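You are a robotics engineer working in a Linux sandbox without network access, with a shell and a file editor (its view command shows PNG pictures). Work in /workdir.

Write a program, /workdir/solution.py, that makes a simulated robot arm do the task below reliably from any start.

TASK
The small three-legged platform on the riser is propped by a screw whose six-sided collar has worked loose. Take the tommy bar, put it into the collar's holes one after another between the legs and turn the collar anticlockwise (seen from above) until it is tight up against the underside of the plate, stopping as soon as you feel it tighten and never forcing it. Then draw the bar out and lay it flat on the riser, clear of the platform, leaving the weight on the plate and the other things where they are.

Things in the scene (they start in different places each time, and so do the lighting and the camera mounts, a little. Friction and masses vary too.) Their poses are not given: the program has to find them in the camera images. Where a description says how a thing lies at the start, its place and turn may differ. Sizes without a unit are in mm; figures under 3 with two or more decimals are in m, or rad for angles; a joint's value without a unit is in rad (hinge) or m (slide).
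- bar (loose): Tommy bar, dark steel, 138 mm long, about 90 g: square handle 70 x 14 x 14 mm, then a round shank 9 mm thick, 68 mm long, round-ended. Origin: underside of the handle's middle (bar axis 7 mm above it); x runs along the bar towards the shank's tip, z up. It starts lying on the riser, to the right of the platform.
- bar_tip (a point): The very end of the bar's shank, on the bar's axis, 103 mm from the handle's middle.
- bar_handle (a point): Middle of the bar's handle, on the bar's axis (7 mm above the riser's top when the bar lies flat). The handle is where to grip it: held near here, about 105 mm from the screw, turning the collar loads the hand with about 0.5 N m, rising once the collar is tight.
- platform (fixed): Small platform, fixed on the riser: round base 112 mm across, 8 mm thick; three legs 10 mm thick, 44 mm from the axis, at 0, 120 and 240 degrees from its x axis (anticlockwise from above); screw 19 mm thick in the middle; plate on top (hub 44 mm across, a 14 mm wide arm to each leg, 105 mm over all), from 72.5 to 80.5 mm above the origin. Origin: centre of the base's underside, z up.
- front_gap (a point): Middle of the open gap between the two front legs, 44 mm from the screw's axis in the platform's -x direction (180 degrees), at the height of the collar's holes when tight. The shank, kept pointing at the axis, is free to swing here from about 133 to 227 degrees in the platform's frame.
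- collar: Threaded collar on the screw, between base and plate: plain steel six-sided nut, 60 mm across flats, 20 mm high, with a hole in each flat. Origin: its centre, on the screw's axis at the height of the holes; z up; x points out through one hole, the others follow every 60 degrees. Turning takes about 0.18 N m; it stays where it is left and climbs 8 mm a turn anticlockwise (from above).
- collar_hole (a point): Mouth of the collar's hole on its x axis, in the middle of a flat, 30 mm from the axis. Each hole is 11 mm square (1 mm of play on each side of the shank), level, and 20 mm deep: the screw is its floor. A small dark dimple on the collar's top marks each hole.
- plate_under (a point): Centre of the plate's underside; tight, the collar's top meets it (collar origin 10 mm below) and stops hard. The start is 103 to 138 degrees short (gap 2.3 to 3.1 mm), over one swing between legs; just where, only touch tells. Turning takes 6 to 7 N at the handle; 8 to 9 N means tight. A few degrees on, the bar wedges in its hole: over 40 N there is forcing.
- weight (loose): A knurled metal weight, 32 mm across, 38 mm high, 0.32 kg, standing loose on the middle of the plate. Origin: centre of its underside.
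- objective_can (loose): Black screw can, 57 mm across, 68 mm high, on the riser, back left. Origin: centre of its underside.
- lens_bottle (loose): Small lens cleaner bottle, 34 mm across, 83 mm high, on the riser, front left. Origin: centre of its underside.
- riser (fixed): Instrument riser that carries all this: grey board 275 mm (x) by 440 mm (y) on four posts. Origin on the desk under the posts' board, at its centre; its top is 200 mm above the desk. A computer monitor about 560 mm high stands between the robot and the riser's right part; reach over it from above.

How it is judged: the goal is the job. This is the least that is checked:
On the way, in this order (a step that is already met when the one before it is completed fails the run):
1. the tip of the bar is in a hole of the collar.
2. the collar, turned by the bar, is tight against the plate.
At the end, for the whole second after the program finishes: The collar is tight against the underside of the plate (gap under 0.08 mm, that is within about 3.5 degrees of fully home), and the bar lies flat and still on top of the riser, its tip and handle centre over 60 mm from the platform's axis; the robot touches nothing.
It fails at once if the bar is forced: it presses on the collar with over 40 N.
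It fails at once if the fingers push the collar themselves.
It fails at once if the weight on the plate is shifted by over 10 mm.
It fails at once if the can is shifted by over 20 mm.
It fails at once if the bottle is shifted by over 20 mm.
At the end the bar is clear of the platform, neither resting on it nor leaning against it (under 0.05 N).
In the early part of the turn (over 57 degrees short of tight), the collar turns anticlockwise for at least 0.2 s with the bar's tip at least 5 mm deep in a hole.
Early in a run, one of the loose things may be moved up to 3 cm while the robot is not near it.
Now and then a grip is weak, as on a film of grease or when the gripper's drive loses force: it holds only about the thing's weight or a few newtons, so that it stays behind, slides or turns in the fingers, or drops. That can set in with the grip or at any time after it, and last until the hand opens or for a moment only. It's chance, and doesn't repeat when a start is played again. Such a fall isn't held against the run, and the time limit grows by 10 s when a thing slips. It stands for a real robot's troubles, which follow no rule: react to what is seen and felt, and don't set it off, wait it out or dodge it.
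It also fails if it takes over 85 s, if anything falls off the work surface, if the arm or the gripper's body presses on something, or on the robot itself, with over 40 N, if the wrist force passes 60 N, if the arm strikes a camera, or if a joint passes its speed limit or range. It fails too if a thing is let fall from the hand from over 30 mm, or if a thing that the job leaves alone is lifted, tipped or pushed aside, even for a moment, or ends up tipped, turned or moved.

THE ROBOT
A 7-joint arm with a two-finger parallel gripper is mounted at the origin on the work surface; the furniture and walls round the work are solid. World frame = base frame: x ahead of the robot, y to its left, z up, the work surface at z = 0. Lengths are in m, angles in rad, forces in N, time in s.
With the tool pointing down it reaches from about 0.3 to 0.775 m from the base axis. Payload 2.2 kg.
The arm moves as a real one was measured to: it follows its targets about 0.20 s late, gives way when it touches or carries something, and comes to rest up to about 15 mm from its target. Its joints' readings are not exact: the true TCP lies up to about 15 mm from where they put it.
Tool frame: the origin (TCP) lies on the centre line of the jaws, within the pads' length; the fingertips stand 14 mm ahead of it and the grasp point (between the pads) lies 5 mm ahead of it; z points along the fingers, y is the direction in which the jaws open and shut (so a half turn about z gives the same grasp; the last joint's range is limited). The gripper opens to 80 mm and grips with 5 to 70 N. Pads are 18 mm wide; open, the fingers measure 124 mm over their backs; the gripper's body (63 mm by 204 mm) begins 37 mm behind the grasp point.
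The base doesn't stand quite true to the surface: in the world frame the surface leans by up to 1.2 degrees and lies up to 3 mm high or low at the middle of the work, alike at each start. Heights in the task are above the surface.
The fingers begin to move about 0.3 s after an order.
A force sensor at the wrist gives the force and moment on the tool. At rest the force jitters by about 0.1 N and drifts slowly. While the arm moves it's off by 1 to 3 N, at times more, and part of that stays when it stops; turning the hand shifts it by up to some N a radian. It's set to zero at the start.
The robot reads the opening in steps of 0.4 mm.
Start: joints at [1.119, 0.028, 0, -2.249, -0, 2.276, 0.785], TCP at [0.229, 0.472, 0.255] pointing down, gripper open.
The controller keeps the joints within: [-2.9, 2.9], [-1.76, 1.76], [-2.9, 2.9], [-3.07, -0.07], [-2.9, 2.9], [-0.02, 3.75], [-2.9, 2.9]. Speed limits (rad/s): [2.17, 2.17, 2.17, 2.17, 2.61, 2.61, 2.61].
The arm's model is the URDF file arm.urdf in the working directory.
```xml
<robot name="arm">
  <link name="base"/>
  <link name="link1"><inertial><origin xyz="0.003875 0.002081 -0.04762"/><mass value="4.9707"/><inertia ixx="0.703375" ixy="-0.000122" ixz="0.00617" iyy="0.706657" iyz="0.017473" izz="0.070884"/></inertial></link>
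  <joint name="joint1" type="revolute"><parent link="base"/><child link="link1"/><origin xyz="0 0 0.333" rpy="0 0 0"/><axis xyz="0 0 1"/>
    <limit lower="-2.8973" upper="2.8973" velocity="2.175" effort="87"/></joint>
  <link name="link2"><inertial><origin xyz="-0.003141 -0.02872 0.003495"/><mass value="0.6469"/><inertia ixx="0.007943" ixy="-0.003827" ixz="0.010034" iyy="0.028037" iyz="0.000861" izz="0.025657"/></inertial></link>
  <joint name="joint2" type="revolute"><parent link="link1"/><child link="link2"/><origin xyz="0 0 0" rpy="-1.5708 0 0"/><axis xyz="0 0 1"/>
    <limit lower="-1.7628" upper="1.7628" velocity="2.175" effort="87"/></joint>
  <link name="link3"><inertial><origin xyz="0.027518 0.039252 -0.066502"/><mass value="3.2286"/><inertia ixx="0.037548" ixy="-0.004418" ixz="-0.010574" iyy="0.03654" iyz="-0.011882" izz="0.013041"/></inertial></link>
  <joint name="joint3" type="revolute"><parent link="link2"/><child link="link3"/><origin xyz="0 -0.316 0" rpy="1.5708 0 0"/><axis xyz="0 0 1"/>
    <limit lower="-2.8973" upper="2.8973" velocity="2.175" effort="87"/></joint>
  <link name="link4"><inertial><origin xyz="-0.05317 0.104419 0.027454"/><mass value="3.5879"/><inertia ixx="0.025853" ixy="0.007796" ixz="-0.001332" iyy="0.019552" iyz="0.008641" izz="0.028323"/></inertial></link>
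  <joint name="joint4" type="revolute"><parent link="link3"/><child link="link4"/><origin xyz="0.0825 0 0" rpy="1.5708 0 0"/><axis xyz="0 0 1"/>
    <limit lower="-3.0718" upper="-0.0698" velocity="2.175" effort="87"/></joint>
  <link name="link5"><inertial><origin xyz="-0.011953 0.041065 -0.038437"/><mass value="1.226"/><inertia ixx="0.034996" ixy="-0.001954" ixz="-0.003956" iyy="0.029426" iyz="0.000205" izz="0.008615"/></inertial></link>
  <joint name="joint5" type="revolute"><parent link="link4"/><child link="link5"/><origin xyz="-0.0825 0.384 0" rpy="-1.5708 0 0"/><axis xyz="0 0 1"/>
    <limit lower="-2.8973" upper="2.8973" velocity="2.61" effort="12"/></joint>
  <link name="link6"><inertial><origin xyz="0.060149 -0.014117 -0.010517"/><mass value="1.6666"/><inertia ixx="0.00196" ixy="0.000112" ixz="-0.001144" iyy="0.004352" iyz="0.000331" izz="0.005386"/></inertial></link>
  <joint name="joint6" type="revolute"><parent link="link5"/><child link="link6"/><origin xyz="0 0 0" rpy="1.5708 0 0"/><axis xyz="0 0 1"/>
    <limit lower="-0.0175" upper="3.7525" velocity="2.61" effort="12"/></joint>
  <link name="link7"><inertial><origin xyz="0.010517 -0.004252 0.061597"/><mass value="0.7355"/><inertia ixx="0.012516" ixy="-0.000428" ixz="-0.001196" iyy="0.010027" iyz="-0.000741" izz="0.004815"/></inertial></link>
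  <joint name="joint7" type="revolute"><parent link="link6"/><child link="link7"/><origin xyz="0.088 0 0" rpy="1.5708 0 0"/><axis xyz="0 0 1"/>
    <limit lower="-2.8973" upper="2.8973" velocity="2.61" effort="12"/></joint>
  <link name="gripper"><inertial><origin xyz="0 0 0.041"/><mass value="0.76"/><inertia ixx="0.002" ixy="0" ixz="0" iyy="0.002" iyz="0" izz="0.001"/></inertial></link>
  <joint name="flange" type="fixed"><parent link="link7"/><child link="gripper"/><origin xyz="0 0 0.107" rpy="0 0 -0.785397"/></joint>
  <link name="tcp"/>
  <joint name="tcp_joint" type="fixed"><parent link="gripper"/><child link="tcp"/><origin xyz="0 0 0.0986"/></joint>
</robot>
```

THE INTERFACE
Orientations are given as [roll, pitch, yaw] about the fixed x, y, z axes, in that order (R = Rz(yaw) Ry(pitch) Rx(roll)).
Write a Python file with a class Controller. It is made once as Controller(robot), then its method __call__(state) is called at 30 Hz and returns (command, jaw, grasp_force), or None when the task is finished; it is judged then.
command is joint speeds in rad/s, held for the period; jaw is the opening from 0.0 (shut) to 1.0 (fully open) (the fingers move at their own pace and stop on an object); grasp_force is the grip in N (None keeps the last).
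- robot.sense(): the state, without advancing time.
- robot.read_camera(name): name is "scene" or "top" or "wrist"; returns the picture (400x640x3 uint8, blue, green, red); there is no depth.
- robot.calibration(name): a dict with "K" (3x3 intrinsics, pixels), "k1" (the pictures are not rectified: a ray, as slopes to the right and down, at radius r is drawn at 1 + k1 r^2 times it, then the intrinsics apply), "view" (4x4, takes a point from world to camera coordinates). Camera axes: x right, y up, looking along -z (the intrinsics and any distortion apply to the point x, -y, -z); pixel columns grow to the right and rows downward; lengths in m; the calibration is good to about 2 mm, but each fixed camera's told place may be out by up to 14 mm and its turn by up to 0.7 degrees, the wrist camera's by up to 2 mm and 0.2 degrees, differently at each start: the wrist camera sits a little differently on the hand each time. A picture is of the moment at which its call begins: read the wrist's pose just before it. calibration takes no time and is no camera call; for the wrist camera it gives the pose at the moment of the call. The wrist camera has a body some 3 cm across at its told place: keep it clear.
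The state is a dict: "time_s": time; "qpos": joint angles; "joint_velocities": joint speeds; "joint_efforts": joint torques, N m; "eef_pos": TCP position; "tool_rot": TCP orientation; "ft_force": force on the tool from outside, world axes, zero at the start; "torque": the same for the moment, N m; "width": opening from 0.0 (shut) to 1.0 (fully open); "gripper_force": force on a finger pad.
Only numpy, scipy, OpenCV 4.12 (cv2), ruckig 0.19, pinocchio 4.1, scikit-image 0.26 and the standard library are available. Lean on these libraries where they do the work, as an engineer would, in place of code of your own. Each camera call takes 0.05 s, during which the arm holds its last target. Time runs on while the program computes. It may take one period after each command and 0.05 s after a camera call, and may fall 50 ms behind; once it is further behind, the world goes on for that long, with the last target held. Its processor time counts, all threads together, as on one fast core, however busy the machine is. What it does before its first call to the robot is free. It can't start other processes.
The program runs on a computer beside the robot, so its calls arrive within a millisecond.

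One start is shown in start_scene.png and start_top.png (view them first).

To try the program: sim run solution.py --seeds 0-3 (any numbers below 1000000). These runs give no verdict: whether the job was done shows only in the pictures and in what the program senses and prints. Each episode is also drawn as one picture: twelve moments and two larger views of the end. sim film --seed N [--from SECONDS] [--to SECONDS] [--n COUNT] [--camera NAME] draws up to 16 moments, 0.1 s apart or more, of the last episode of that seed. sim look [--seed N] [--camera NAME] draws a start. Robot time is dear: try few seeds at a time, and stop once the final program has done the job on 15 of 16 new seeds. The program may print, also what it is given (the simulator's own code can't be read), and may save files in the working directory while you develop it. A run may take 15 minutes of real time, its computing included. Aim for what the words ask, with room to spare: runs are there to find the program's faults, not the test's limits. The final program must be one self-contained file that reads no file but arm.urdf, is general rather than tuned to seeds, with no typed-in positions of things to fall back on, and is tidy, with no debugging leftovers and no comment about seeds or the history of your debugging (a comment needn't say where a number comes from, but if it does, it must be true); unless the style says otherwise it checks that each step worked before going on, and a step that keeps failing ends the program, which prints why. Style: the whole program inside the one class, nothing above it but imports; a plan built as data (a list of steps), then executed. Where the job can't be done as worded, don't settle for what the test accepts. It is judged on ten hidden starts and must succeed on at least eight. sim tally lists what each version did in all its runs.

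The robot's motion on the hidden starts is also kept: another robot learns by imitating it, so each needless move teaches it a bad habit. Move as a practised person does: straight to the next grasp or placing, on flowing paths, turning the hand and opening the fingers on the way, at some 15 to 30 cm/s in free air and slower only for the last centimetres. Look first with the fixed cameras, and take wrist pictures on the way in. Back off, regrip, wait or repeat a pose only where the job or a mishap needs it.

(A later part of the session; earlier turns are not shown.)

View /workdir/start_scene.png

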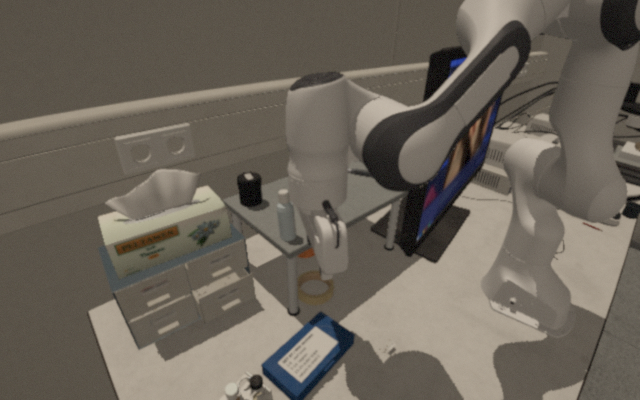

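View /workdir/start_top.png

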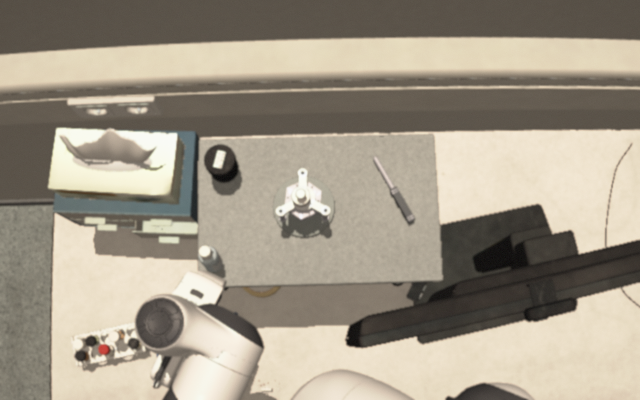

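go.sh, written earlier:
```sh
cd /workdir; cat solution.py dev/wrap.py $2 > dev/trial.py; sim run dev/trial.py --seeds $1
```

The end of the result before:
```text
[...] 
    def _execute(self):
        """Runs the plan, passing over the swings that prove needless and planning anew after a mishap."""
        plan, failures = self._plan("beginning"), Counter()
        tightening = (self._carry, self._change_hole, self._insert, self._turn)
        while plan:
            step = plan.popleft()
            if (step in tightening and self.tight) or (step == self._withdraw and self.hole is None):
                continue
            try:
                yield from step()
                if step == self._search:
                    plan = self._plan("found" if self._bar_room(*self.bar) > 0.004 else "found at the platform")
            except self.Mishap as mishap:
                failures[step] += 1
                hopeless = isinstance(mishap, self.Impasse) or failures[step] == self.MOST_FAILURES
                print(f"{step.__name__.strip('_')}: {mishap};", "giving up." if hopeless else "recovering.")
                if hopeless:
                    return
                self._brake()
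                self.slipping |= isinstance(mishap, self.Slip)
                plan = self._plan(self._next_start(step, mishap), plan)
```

```bash
cd /workdir && wc -l solution.py && awk 'length>120{print FILENAME": "FNR}' solution.py && sed -n 1,420p solution.py
```

```bash
cd /workdir && sed -n 420,820p solution.py
```

```bash
cd /workdir && sed -n '820,$p' solution.py; cat dev/ed.py; cat dev/go.sh; sim tally
```

```text
1168 solution.py
solution.py: 1018
import itertools
from collections import Counter, deque, namedtuple

import cv2
import numpy as np
import pinocchio as pin
from scipy.linalg import block_diag
from scipy.optimize import approx_fprime, least_squares


class Controller:
    """Tightens the platform's collar with the tommy bar and lays the bar down again.

    The plan is a list of steps; each is a generator that yields one command per period. A step moves the arm by
    adding smooth strokes, which may overlap, to these coordinates:
        aim, heading, back   the bar points along heading at the point aim, with its tip short of it by back
        roll, pitch          the hand's turn to the left about the bar, and the angle by which the tip is raised
        lean                 further roll that sets in as the heading brings the wrist towards the monitor
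        hold                 the tip's place, pitch and yaw in the TCP's frame
        elbow                0 for the start posture, 1 for the elbow swung out round the monitor's left end
        arm                  the joint offsets and the riser's lean that are allowed for
    Places are in the work frame, which is the world frame turned to be level with the riser.
    """

    class Mishap(Exception):
        """A step did not have the result it should."""

    class Slip(Mishap):
        """The grip has weakened, or the bar has moved in the fingers or left them."""

    class Impasse(Mishap):
        """Trying again cannot help."""

    View = namedtuple("View", "grey K k1 from_work")
    Sighting = namedtuple("Sighting", "jacobian wanted")

    # The things (m, rad); heights are above the riser's top.
    RISER_TOP = 0.200
    BASE_RADIUS, LEG_RADIUS, PLATE_TOP = 0.056, 0.044, 0.0805
    MOUTH_RADIUS, DIMPLE_RADIUS, HOLE_HEIGHT = 0.030, 0.0264, 0.0625
    HOLE_DEPTH, HOLE_PLAY = 0.020, 0.001
    RISE_PER_RAD = 0.008 / (2 * np.pi)
    HOLE_STEP = np.radians(60)
    LEAST_TURN, MOST_TURN = np.radians(103), np.radians(138)
    HANDLE_TO_TIP, HANDLE_TO_STRIPES, BAR_HALF = 0.103, 0.028, 0.007
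    BAR_WEIGHT = 0.9
    MONITOR_HALF = 0.019

    # How the job is done.
    GRIP_AHEAD = 0.015
    GRIP_DEPTH = 0.0108
    GRIP_FORCE, LIGHT_GRIP = 70.0, 5.0
    EMPTY = 0.011
    CARRY_HEIGHT = 0.137
    TIP_OUT, TIP_IN = 0.040, 0.013
    SAG = np.radians(11.5)  # of the bar when it hangs in a hole
    SWING = np.radians([-42, 44.5])  # of the bar, about the middle of the gap between the legs
    HOLE_LAG = np.radians(5)  # by which the hole trails the bar that pushes it
    MOST_FAILURES = 5

    # The arm.
    DT, LAG = 1 / 30, 0.133
    JOINT_STIFFNESS = np.array([40.0, 30, 50, 25, 35, 25, 10])
    JOINT_DAMPING = np.array([4.9, 8.2, 5.8, 5.8, 3.5, 2.25, 1.2])
    JOINT_FRICTION = np.array([0.75, 0.85, 0.83, 0.78, 1.15, 0.62, 0.41])
    FLANGE_STIFFNESS, FLANGE_DAMPING = np.repeat([400.0, 15.0], 3), np.repeat([36.0, 2.0], 3)
    HAND_MOMENT = np.array([0.11, 0.03, 1.78])  # its weight times its centre's place from the sensor
    SHOULDER_OUT = np.array([-1.3, -1.55])
    ARM_BALLS = ((5, (0, 0, -0.26), 0.055), (5, (0, 0, -0.225), 0.055), (5, (0, 0.035, -0.18), 0.047),
                 (6, (0, 0, 0.012), 0.056), (6, (0, 0, -0.02), 0.056), (7, (0, 0, 0.07), 0.047),
                 (7, (0.053, 0.053, 0.14), 0.035), (7, (-0.053, -0.053, 0.14), 0.035))

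    # The calibration: joint offsets, the riser's lean, the wrist camera's misplacement, the platform's place and
    # turn, and the time by which a blurred picture trails the joint readings.
    OFFSETS, LEAN, MOUNT, PLATFORM, YAW, AGE = slice(0, 7), slice(7, 9), slice(9, 15), slice(15, 18), 18, 19
    ARM_ERRORS = np.array([0, 0.002, 0.007, -0.007, 0.029, -0.0125, 0.0085, 0.0126, -0.0136])  # first guess
    SPREAD = np.repeat([0.003, 0.003, 0.0012, 0.002, 0.012, 0.004, 0.04, 0.006], [7, 2, 3, 3, 2, 1, 1, 1])

    def __init__(self, robot):
        cv2.setNumThreads(1)
        self.robot = robot
        self.model = pin.buildModelFromUrdf("arm.urdf")
        self.data = self.model.createData()
        self.tcp, self.flange = self.model.getFrameId("tcp"), self.model.getFrameId("gripper")
        self.posture = np.r_[self.SHOULDER_OUT, 1.2, -2.3, 1.4, 1.3, 0]
        self.strokes, self.touching = [], False
        self.speed, self.sliding, self.trim, self.load = np.zeros(7), np.zeros(7), np.zeros(7), np.zeros(6)
        self.opening, self.grip_force, self.holding, self.slipping = 0.08, self.GRIP_FORCE, False, False
        self.sightings, self.dimples, self.loose, self.home = [], [], {}, None
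        self.lean, self.lean_from, self.hole, self.misses = 0.0, 0.0, None, 0
        self.turned, self.efforts, self.tight = 0.0, [], False
        self.script = self._execute()

    def __call__(self, state):
        self.state = state
        return next(self.script, None)

    # ------------------------------------------------------------------ pictures

    def _picture(self, name, from_work):
        cal = self.robot.calibration(name)
        grey = cv2.cvtColor(self.robot.read_camera(name), cv2.COLOR_BGR2GRAY).astype(np.float32)
        return self.View(grey, cal["K"], cal["k1"], from_work)

    @staticmethod
    def _project(view, points):
        p = points @ view.from_work.rotation.T + view.from_work.translation
        slope = p[..., :2] / p[..., 2:]
        slope = slope * (1 + view.k1 * (slope ** 2).sum(-1, keepdims=True))
        return slope * np.diag(view.K)[:2] + view.K[:2, 2]

    @staticmethod
    def _plan_view(view, centre, half, step, heading=0.0):
        """Log brightness on the level plane through centre; columns run along heading, rows to its left."""
        n = np.round(np.broadcast_to(half, 2) / step).astype(int)
        axes = pin.rpy.rpyToMatrix(0, 0, heading)[:, :2] * step
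        corner = centre - axes @ n
        homography = np.c_[view.from_work.rotation @ axes, view.from_work.act(corner)]
        maps = cv2.initUndistortRectifyMap(view.K, np.array([view.k1, 0, 0, 0]), np.linalg.inv(homography),
                                           np.eye(3), tuple(2 * n + 1), cv2.CV_32FC1)
        seen = cv2.inRange(maps[0], 0, view.grey.shape[1] - 1) & cv2.inRange(maps[1], 0, view.grey.shape[0] - 1)
        image = np.log(cv2.remap(view.grey, *maps, cv2.INTER_LINEAR, borderMode=cv2.BORDER_REPLICATE) + 8)
        return image, seen, lambda col, row: corner + np.stack([col, row], -1) @ axes.T

    @staticmethod
    def _ring(radius):
        n = int(np.ceil(radius))
        ring = np.zeros((2 * n + 1, 2 * n + 1), np.uint8)
        angles = np.linspace(0, 2 * np.pi, 16, endpoint=False)
        ring[np.round(n + radius * np.sin(angles)).astype(int), np.round(n + radius * np.cos(angles)).astype(int)] = 1
        return ring

    def _spots(self, view, centre, half, step, ring, contrast):
        """Spots darker than a whole ring about them: their places and how clear and brightly ringed each is."""
        image, seen, to_work = self._plan_view(view, centre, half, step)
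        smooth = cv2.GaussianBlur(image, (0, 0), 0.13 * ring / step)
        kernel = self._ring(ring / step)
        rim = cv2.erode(smooth, kernel)
        depth = (rim - smooth) * (cv2.erode(seen, kernel, borderValue=0) > 0)
        rows, cols = np.nonzero((depth == cv2.dilate(depth, np.ones(kernel.shape))) & (depth > contrast))
        merit = (depth + rim)[rows, cols]
        order = np.argsort(-merit)[:30]
        n = len(kernel) // 2
        dy, dx = np.mgrid[-n:n + 1, -n:n + 1]
        spots = []
        for row, col in zip(rows[order], cols[order]):
            at = np.array([col, row], float)
            for _ in range(2):
                patch = cv2.getRectSubPix(image, kernel.shape, tuple(at))
                weight = np.clip((rim[row, col] - patch) / depth[row, col] - 0.2, 1e-6, 0.5) * (np.hypot(dx, dy) < n)
                at += np.average(dx, weights=weight), np.average(dy, weights=weight)
            spots.append(to_work(*at))
        return np.reshape(spots, (-1, 3)), merit[order]

    def _find_legs(self, view, centre, half, step):
        """The three dark screw heads on the plate: the platform's axis and the turn of its rear leg."""
        spots, merit = self._spots(view, centre, half, step, 0.0053, 0.07)
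        triples = np.array(list(itertools.combinations(range(len(spots)), 3)), int).reshape(-1, 3)
        sides = np.linalg.norm(spots[triples] - spots[np.roll(triples, 1, axis=1)], axis=2) / np.sqrt(3)
        misfit = (np.ptp(sides, axis=1) + 0.3 * np.abs(sides.mean(axis=1) - self.LEG_RADIUS)) / self.LEG_RADIUS
        if not np.any(misfit < 0.09):
            return None
        legs = spots[triples[np.where(misfit < 0.09, merit[triples].mean(axis=1) - 4 * misfit, 0).argmax()]]
        arms = (legs - legs.mean(axis=0)) @ [1, 1j, 0]
        return legs.mean(axis=0), np.angle((arms ** 3).sum()) / 3

    def _find_bar(self, view, centre, half):
        """The bar lying level at the height of centre, as a dark strip that a thin line continues.

        Returns the middle of the handle and the heading of the shank, or None.
        """
        step, best = 0.002, (0.3, None)

        def at(image, along, across=0.0):
            return np.roll(image, (-round(across / step), -round(along / step)), (0, 1))

        for heading in np.radians(np.arange(0, 180, 5)):
            image, seen, to_work = self._plan_view(view, centre, (half + 0.09, half + 0.02), step, heading)
            patch = cv2.blur(image, (11, 5))
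            valley = np.minimum(at(patch, 0, 0.014), at(patch, 0, -0.014)) - patch
            parts = np.array([at(valley, along) for along in (-0.024, 0, 0.024)])
            ends = np.minimum(at(patch, 0.046), at(patch, -0.046)) - cv2.blur(image, (33, 5))
            handle = (parts.min(axis=0) + parts.mean(axis=0) + ends) / 3
            slope = cv2.Sobel(cv2.blur(image, (13, 1)), -1, 0, 1, ksize=1)
            line = np.minimum(cv2.blur(np.clip(slope, 0, 0.15), (1, 7)), cv2.blur(np.clip(-slope, 0, 0.15), (1, 7)))
            for way in (1, -1):
                shank = np.minimum(at(line, way * 0.054), at(line, way * 0.086))
                score = ((handle + 8 * shank) * (handle > 0.1) * (seen > 0))[10:-10, 45:-45]
                row, col = np.unravel_index(score.argmax(), score.shape)
                if score[row, col] > best[0]:
                    best = score[row, col], (to_work(col + 45, row + 10), self._wrap(heading + np.pi * (way < 0)))
        return best[1]

    def _find_stripes(self, view, tip_from_work, end, along, across):
        """The middle of the two light stripes round the handle's front (end 1), rear (-1) or either (0).

        The search reaches along and across from where a bar with its tip at that frame would have them on its top
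        face. Returns how far they are from there, or None.
        """
        step = 0.00025
        expected = np.array([end * self.HANDLE_TO_STRIPES - self.HANDLE_TO_TIP, 0, self.BAR_HALF])
        image, seen, to_bar = self._plan_view(view._replace(from_work=view.from_work * tip_from_work), expected,
                                              (along + 0.005, across + 0.009), step)
        image = cv2.blur(image, (3, 3))
        ridge = image - np.maximum(np.roll(image, 8, 1), np.roll(image, -8, 1))
        pair = np.clip(np.minimum(np.roll(ridge, 8, 1), np.roll(ridge, -8, 1)), 0, None) * (seen > 0)
        score = cv2.blur(np.minimum(pair, 0.15), (3, 55), borderType=cv2.BORDER_CONSTANT)[:, 20:-20]
        row, col = np.unravel_index(score.argmax(), score.shape)
        if score[row, col] < 0.05:
            return None
        rows, cols = np.arange(max(row - 36, 0), min(row + 37, len(pair))), col + np.arange(15, 26)
        found = pair[np.ix_(rows, cols)]
        width = np.clip(found.max(axis=1) / max(np.median(found.max(axis=1)), 0.01) - 0.35, 0, 0.2)
        return to_bar(np.average(cols, weights=found.sum(axis=0)), np.average(rows, weights=width)) - expected

    def _find_monitor(self, view):
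        """The left end and the direction of the monitor's middle line, at the height of the wrist."""
        centre = self._under_camera(view, self.RISER_TOP + 0.25)
        image, seen, to_work = self._plan_view(view, centre, (0.25, 0.4), 0.002)
        image = cv2.GaussianBlur(image, (0, 0), 1)
        black = np.percentile(image[seen > 0], 3)
        mask = cv2.morphologyEx(np.uint8((image < black + 0.6) & (seen > 0)), cv2.MORPH_OPEN, np.ones((9, 9)))
        labels = cv2.connectedComponents(mask)[1]
        darkness = np.bincount(labels.ravel(), np.maximum(black + 0.4 - image, 0).ravel())
        mask = labels == 1 + darkness[1:].argmax()
        rows = np.nonzero(mask.any(axis=1))[0]
        face = to_work(mask.argmax(axis=1)[rows], rows)[:, :2]
        left = face[-1, 1] - 0.01
        face = face[(face[:, 1] < left - 0.025) & (face[:, 1] > left - 0.18)]
        slope, x = np.polyfit(face[:, 1] - left, face[:, 0], 1)
        way = -np.array([slope, 1]) / np.hypot(slope, 1)
        return np.array([x, left]) + self.MONITOR_HALF * np.array([-way[1], way[0]]), way

    def _find_can(self, view, near, half):
        """The can, as a disc that is black all round."""
        image, _, to_work = self._plan_view(view, np.r_[near[:2], self.RISER_TOP + 0.06], half + 0.025, 0.002)
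        rim = cv2.dilate(cv2.blur(image, (2, 2)), self._ring(11.5), borderValue=10)
        row, col = np.unravel_index(rim.argmin(), rim.shape)
        return to_work(col, row)[:2] if rim[row, col] < np.percentile(image, 70) - 0.75 else None

    def _find_bottle(self, view, near, half, others):
        """The bottle, by its round white cap, away from the other things' places."""
        step = 0.001
        image, _, to_work = self._plan_view(view, np.r_[near[:2], self.RISER_TOP + 0.083], half + 0.014, step)
        radius = np.hypot(*np.mgrid[-14:15, -14:15]) * step
        cap = np.float32(np.clip((0.012 - radius) / 0.004, 0, 1))
        match = cv2.matchTemplate(image, cap, cv2.TM_CCOEFF_NORMED, mask=np.float32(radius < 0.0135))
        places = to_work(*np.indices(match.shape)[::-1] + 14)[..., :2]
        match[~(image[14:-14, 14:-14] > np.median(image) + 0.1) | ~np.isfinite(match)] = 0
        for place in others:
            match[np.linalg.norm(places - place, axis=-1) < 0.035] = 0
        return places.reshape(-1, 2)[match.argmax()] if match.max() > 0.4 else None

    @staticmethod
    def _under_camera(view, height):
        camera = view.from_work.inverse()
        return camera.translation + camera.rotation[:, 2] * (height - camera.translation[2]) / camera.rotation[2, 2]

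    @staticmethod
    def _ahead(heading):
        return np.array([np.cos(heading), np.sin(heading), 0.0])

    @staticmethod
    def _wrap(angle, period=2 * np.pi):
        return (angle + period / 2) % period - period / 2

    # ------------------------------------------------------------------ calibration by the platform

    @property
    def axis(self):
        """Where the screw's axis meets the riser's top."""
        return self.cal[self.PLATFORM]

    def _level(self, cal):
        """The work frame from the world frame: a small turn about the platform."""
        turn = pin.exp3(np.r_[cal[self.LEAN], 0])
        return pin.SE3(turn, self.top_axis - turn @ self.top_axis)

    def _hand(self, q, cal):
        """The true pose of the TCP for the joint readings q."""
        pin.forwardKinematics(self.model, self.data, q + cal[self.OFFSETS])
        return self._level(cal) * pin.updateFramePlacement(self.model, self.data, self.tcp)

    def _wrist_from_work(self, cal):
        q = self.state["qpos"] - cal[self.AGE] * self.state["joint_velocities"]
        return (self._hand(q, cal) * pin.exp6(cal[self.MOUNT]) * self.wrist_mount).inverse()

    def _told_pose(self, name):
        return pin.SE3(np.diag([1.0, -1, -1, 1]) @ self.robot.calibration(name)["view"])

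    def _leg_heads(self, cal):
        angles = cal[self.YAW] + np.radians([0, 120, 240])
        return cal[self.PLATFORM] + [0, 0, self.PLATE_TOP] + self.LEG_RADIUS * np.array([*map(self._ahead, angles)])

    def _look(self):
        """A wrist picture, taken without stopping."""
        yield from self._tick(lead=0.035)
        self.state = self.robot.sense()
        return self._picture("wrist", self._wrist_from_work(self.cal))

    def _fit(self, sightings):
        """The calibration that best explains the sightings, in spreads from the prior, and the last one's own age.

        Each picture may be a little older or younger than the rest, and screw heads that fit badly count for little.
        """
        jitter = 0.3
        own_ages = block_diag(*(jitter * s.jacobian[:, [self.AGE]] for s in sightings))
        matrix = np.c_[np.vstack([s.jacobian for s in sightings]), own_ages]
        wanted = np.concatenate([s.wanted for s in sightings])
        weights = np.ones(len(wanted))
        for _ in range(6):
            weighted = matrix.T * weights
            x = np.linalg.solve(weighted @ matrix + np.eye(matrix.shape[1]), weighted @ wanted)
            weights = np.repeat(1 / (1 + ((matrix @ x - wanted).reshape(-1, 2) ** 2).sum(axis=1) / 3), 2)
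        return x[:len(self.cal)], (x[self.AGE] + jitter * x[-1]) * self.SPREAD[self.AGE] + self.prior[self.AGE]

    def _calibrate(self, view):
        """Refines the calibration by the screw heads on the platform's legs.

        Returns the view with its pose corrected, or None if no screw heads are in it.
        """
        plate = self.axis + [0, 0, self.PLATE_TOP]
        heads = self._leg_heads(self.cal)
        if not self.sightings:
            found = self._find_legs(view, plate, 0.09, 0.0005)
            if found is None:
                return None
            heads += found[0] - plate
        spots = self._spots(view, heads.mean(axis=0), 0.06, 0.0005, 0.0053, 0.2)[0]
        gaps = np.linalg.norm(heads[:, None] - spots, axis=2)
        legs, nearest = np.nonzero(gaps < (0.004 if len(self.sightings) > 1 else 0.007))
        if len(set(legs)) != len(legs) or len(legs) < (1 if len(self.sightings) > 2 else 2):
            return None
        pixels = self._project(view, spots[nearest])

        def misfit(x):
            cal = self.prior + self.SPREAD * x
            moved = view._replace(from_work=self._wrist_from_work(cal))
            return (self._project(moved, self._leg_heads(cal)[legs]) - pixels).ravel()

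        x = (self.cal - self.prior) / self.SPREAD
        for _ in range(2):
            jacobian = approx_fprime(x, misfit, 1e-4)
            blur = np.abs(jacobian[:, self.AGE]).max() * self.cal[self.AGE] / self.SPREAD[self.AGE]
            noise = np.hypot(0.25, 0.15 * blur)
            sighting = self.Sighting(jacobian / noise, (jacobian @ x - misfit(x)) / noise)
            x, age = self._fit([*self.sightings, sighting])
        self.sightings.append(sighting)
        self.cal = self.prior + self.SPREAD * x
        return view._replace(from_work=self._wrist_from_work(np.r_[self.cal[:self.AGE], age]))

    def _hole_height(self):
        return self.HOLE_HEIGHT - self.RISE_PER_RAD * max((self.LEAST_TURN + self.MOST_TURN) / 2 - self.turned, 0)

    def _find_dimples(self, view):
        """The bearings of the dimples on the collar's top."""
        top = self.axis + [0, 0, self._hole_height() + 0.0103]
        spots, _ = self._spots(view, top, 0.033, 0.0003, 0.0025, 0.2)
        arms = (spots - top) @ [1, 1j, 0]
        return np.angle(arms[np.abs(np.abs(arms) - self.DIMPLE_RADIUS) < 0.001])

    def _holes(self):
        """The bearing of one of the holes, from the dimples that agree best, or None."""
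        if not self.dimples:
            return None
        apart = self._wrap(np.subtract.outer(self.dimples, self.dimples), self.HOLE_STEP)
        agree = np.abs(apart) < np.radians(2.5)
        best = agree.sum(axis=1).argmax()
        return self.dimples[best] - np.median(apart[best, agree[best]])

    def _note_hole(self, heading):
        """Takes note that the hole in use now has this heading."""
        self.turned += heading - self.hole
        self.hole, self.dimples = heading, [heading]

    def _watch_platform(self, within=np.radians(11)):
        """A wrist picture that refines the calibration and the holes' bearings, the one in use by at most within."""
        view = yield from self._look()
        view = self._calibrate(view) or view
        if len(self.sightings) > 1:
            dimples = self._find_dimples(view)
            if self.hole is None:
                self.dimples += list(dimples)
            else:
                offs = self._wrap(dimples - self.hole, self.HOLE_STEP)
                self._note_hole(self.hole + min(offs[np.abs(offs) < within], key=abs, default=0.0))
        return view

    # ------------------------------------------------------------------ motion

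    @property
    def now(self):
        return self.state["time_s"]

    @property
    def width(self):
        return 0.08 * self.state["width"]

    def _move(self, duration, delay=0.0, **goal):
        """Adds a smooth stroke of the named coordinates to those under way; returns the time at which it ends."""
        for name, value in goal.items():
            self.strokes.append((name, value - self.goal[name], self.now + delay, duration))
            self.goal[name] = value
        return self.now + delay + duration

    def _course(self, later=0.0):
        """The coordinates at this moment, or that much later."""
        self.strokes = [stroke for stroke in self.strokes if stroke[2] + stroke[3] > self.now]
        course = dict(self.goal)
        for name, change, start, duration in self.strokes:
            u = min(max(self.now + later - start, 0) / duration, 1)
            course[name] = course[name] - change * (1 - self._smooth(u))
        return course

    @staticmethod
    def _smooth(u):
        return u ** 3 * (10 - 15 * u + 6 * u * u)

    def _brake(self):
        """Ends the strokes under way with a short, smooth stop."""
```

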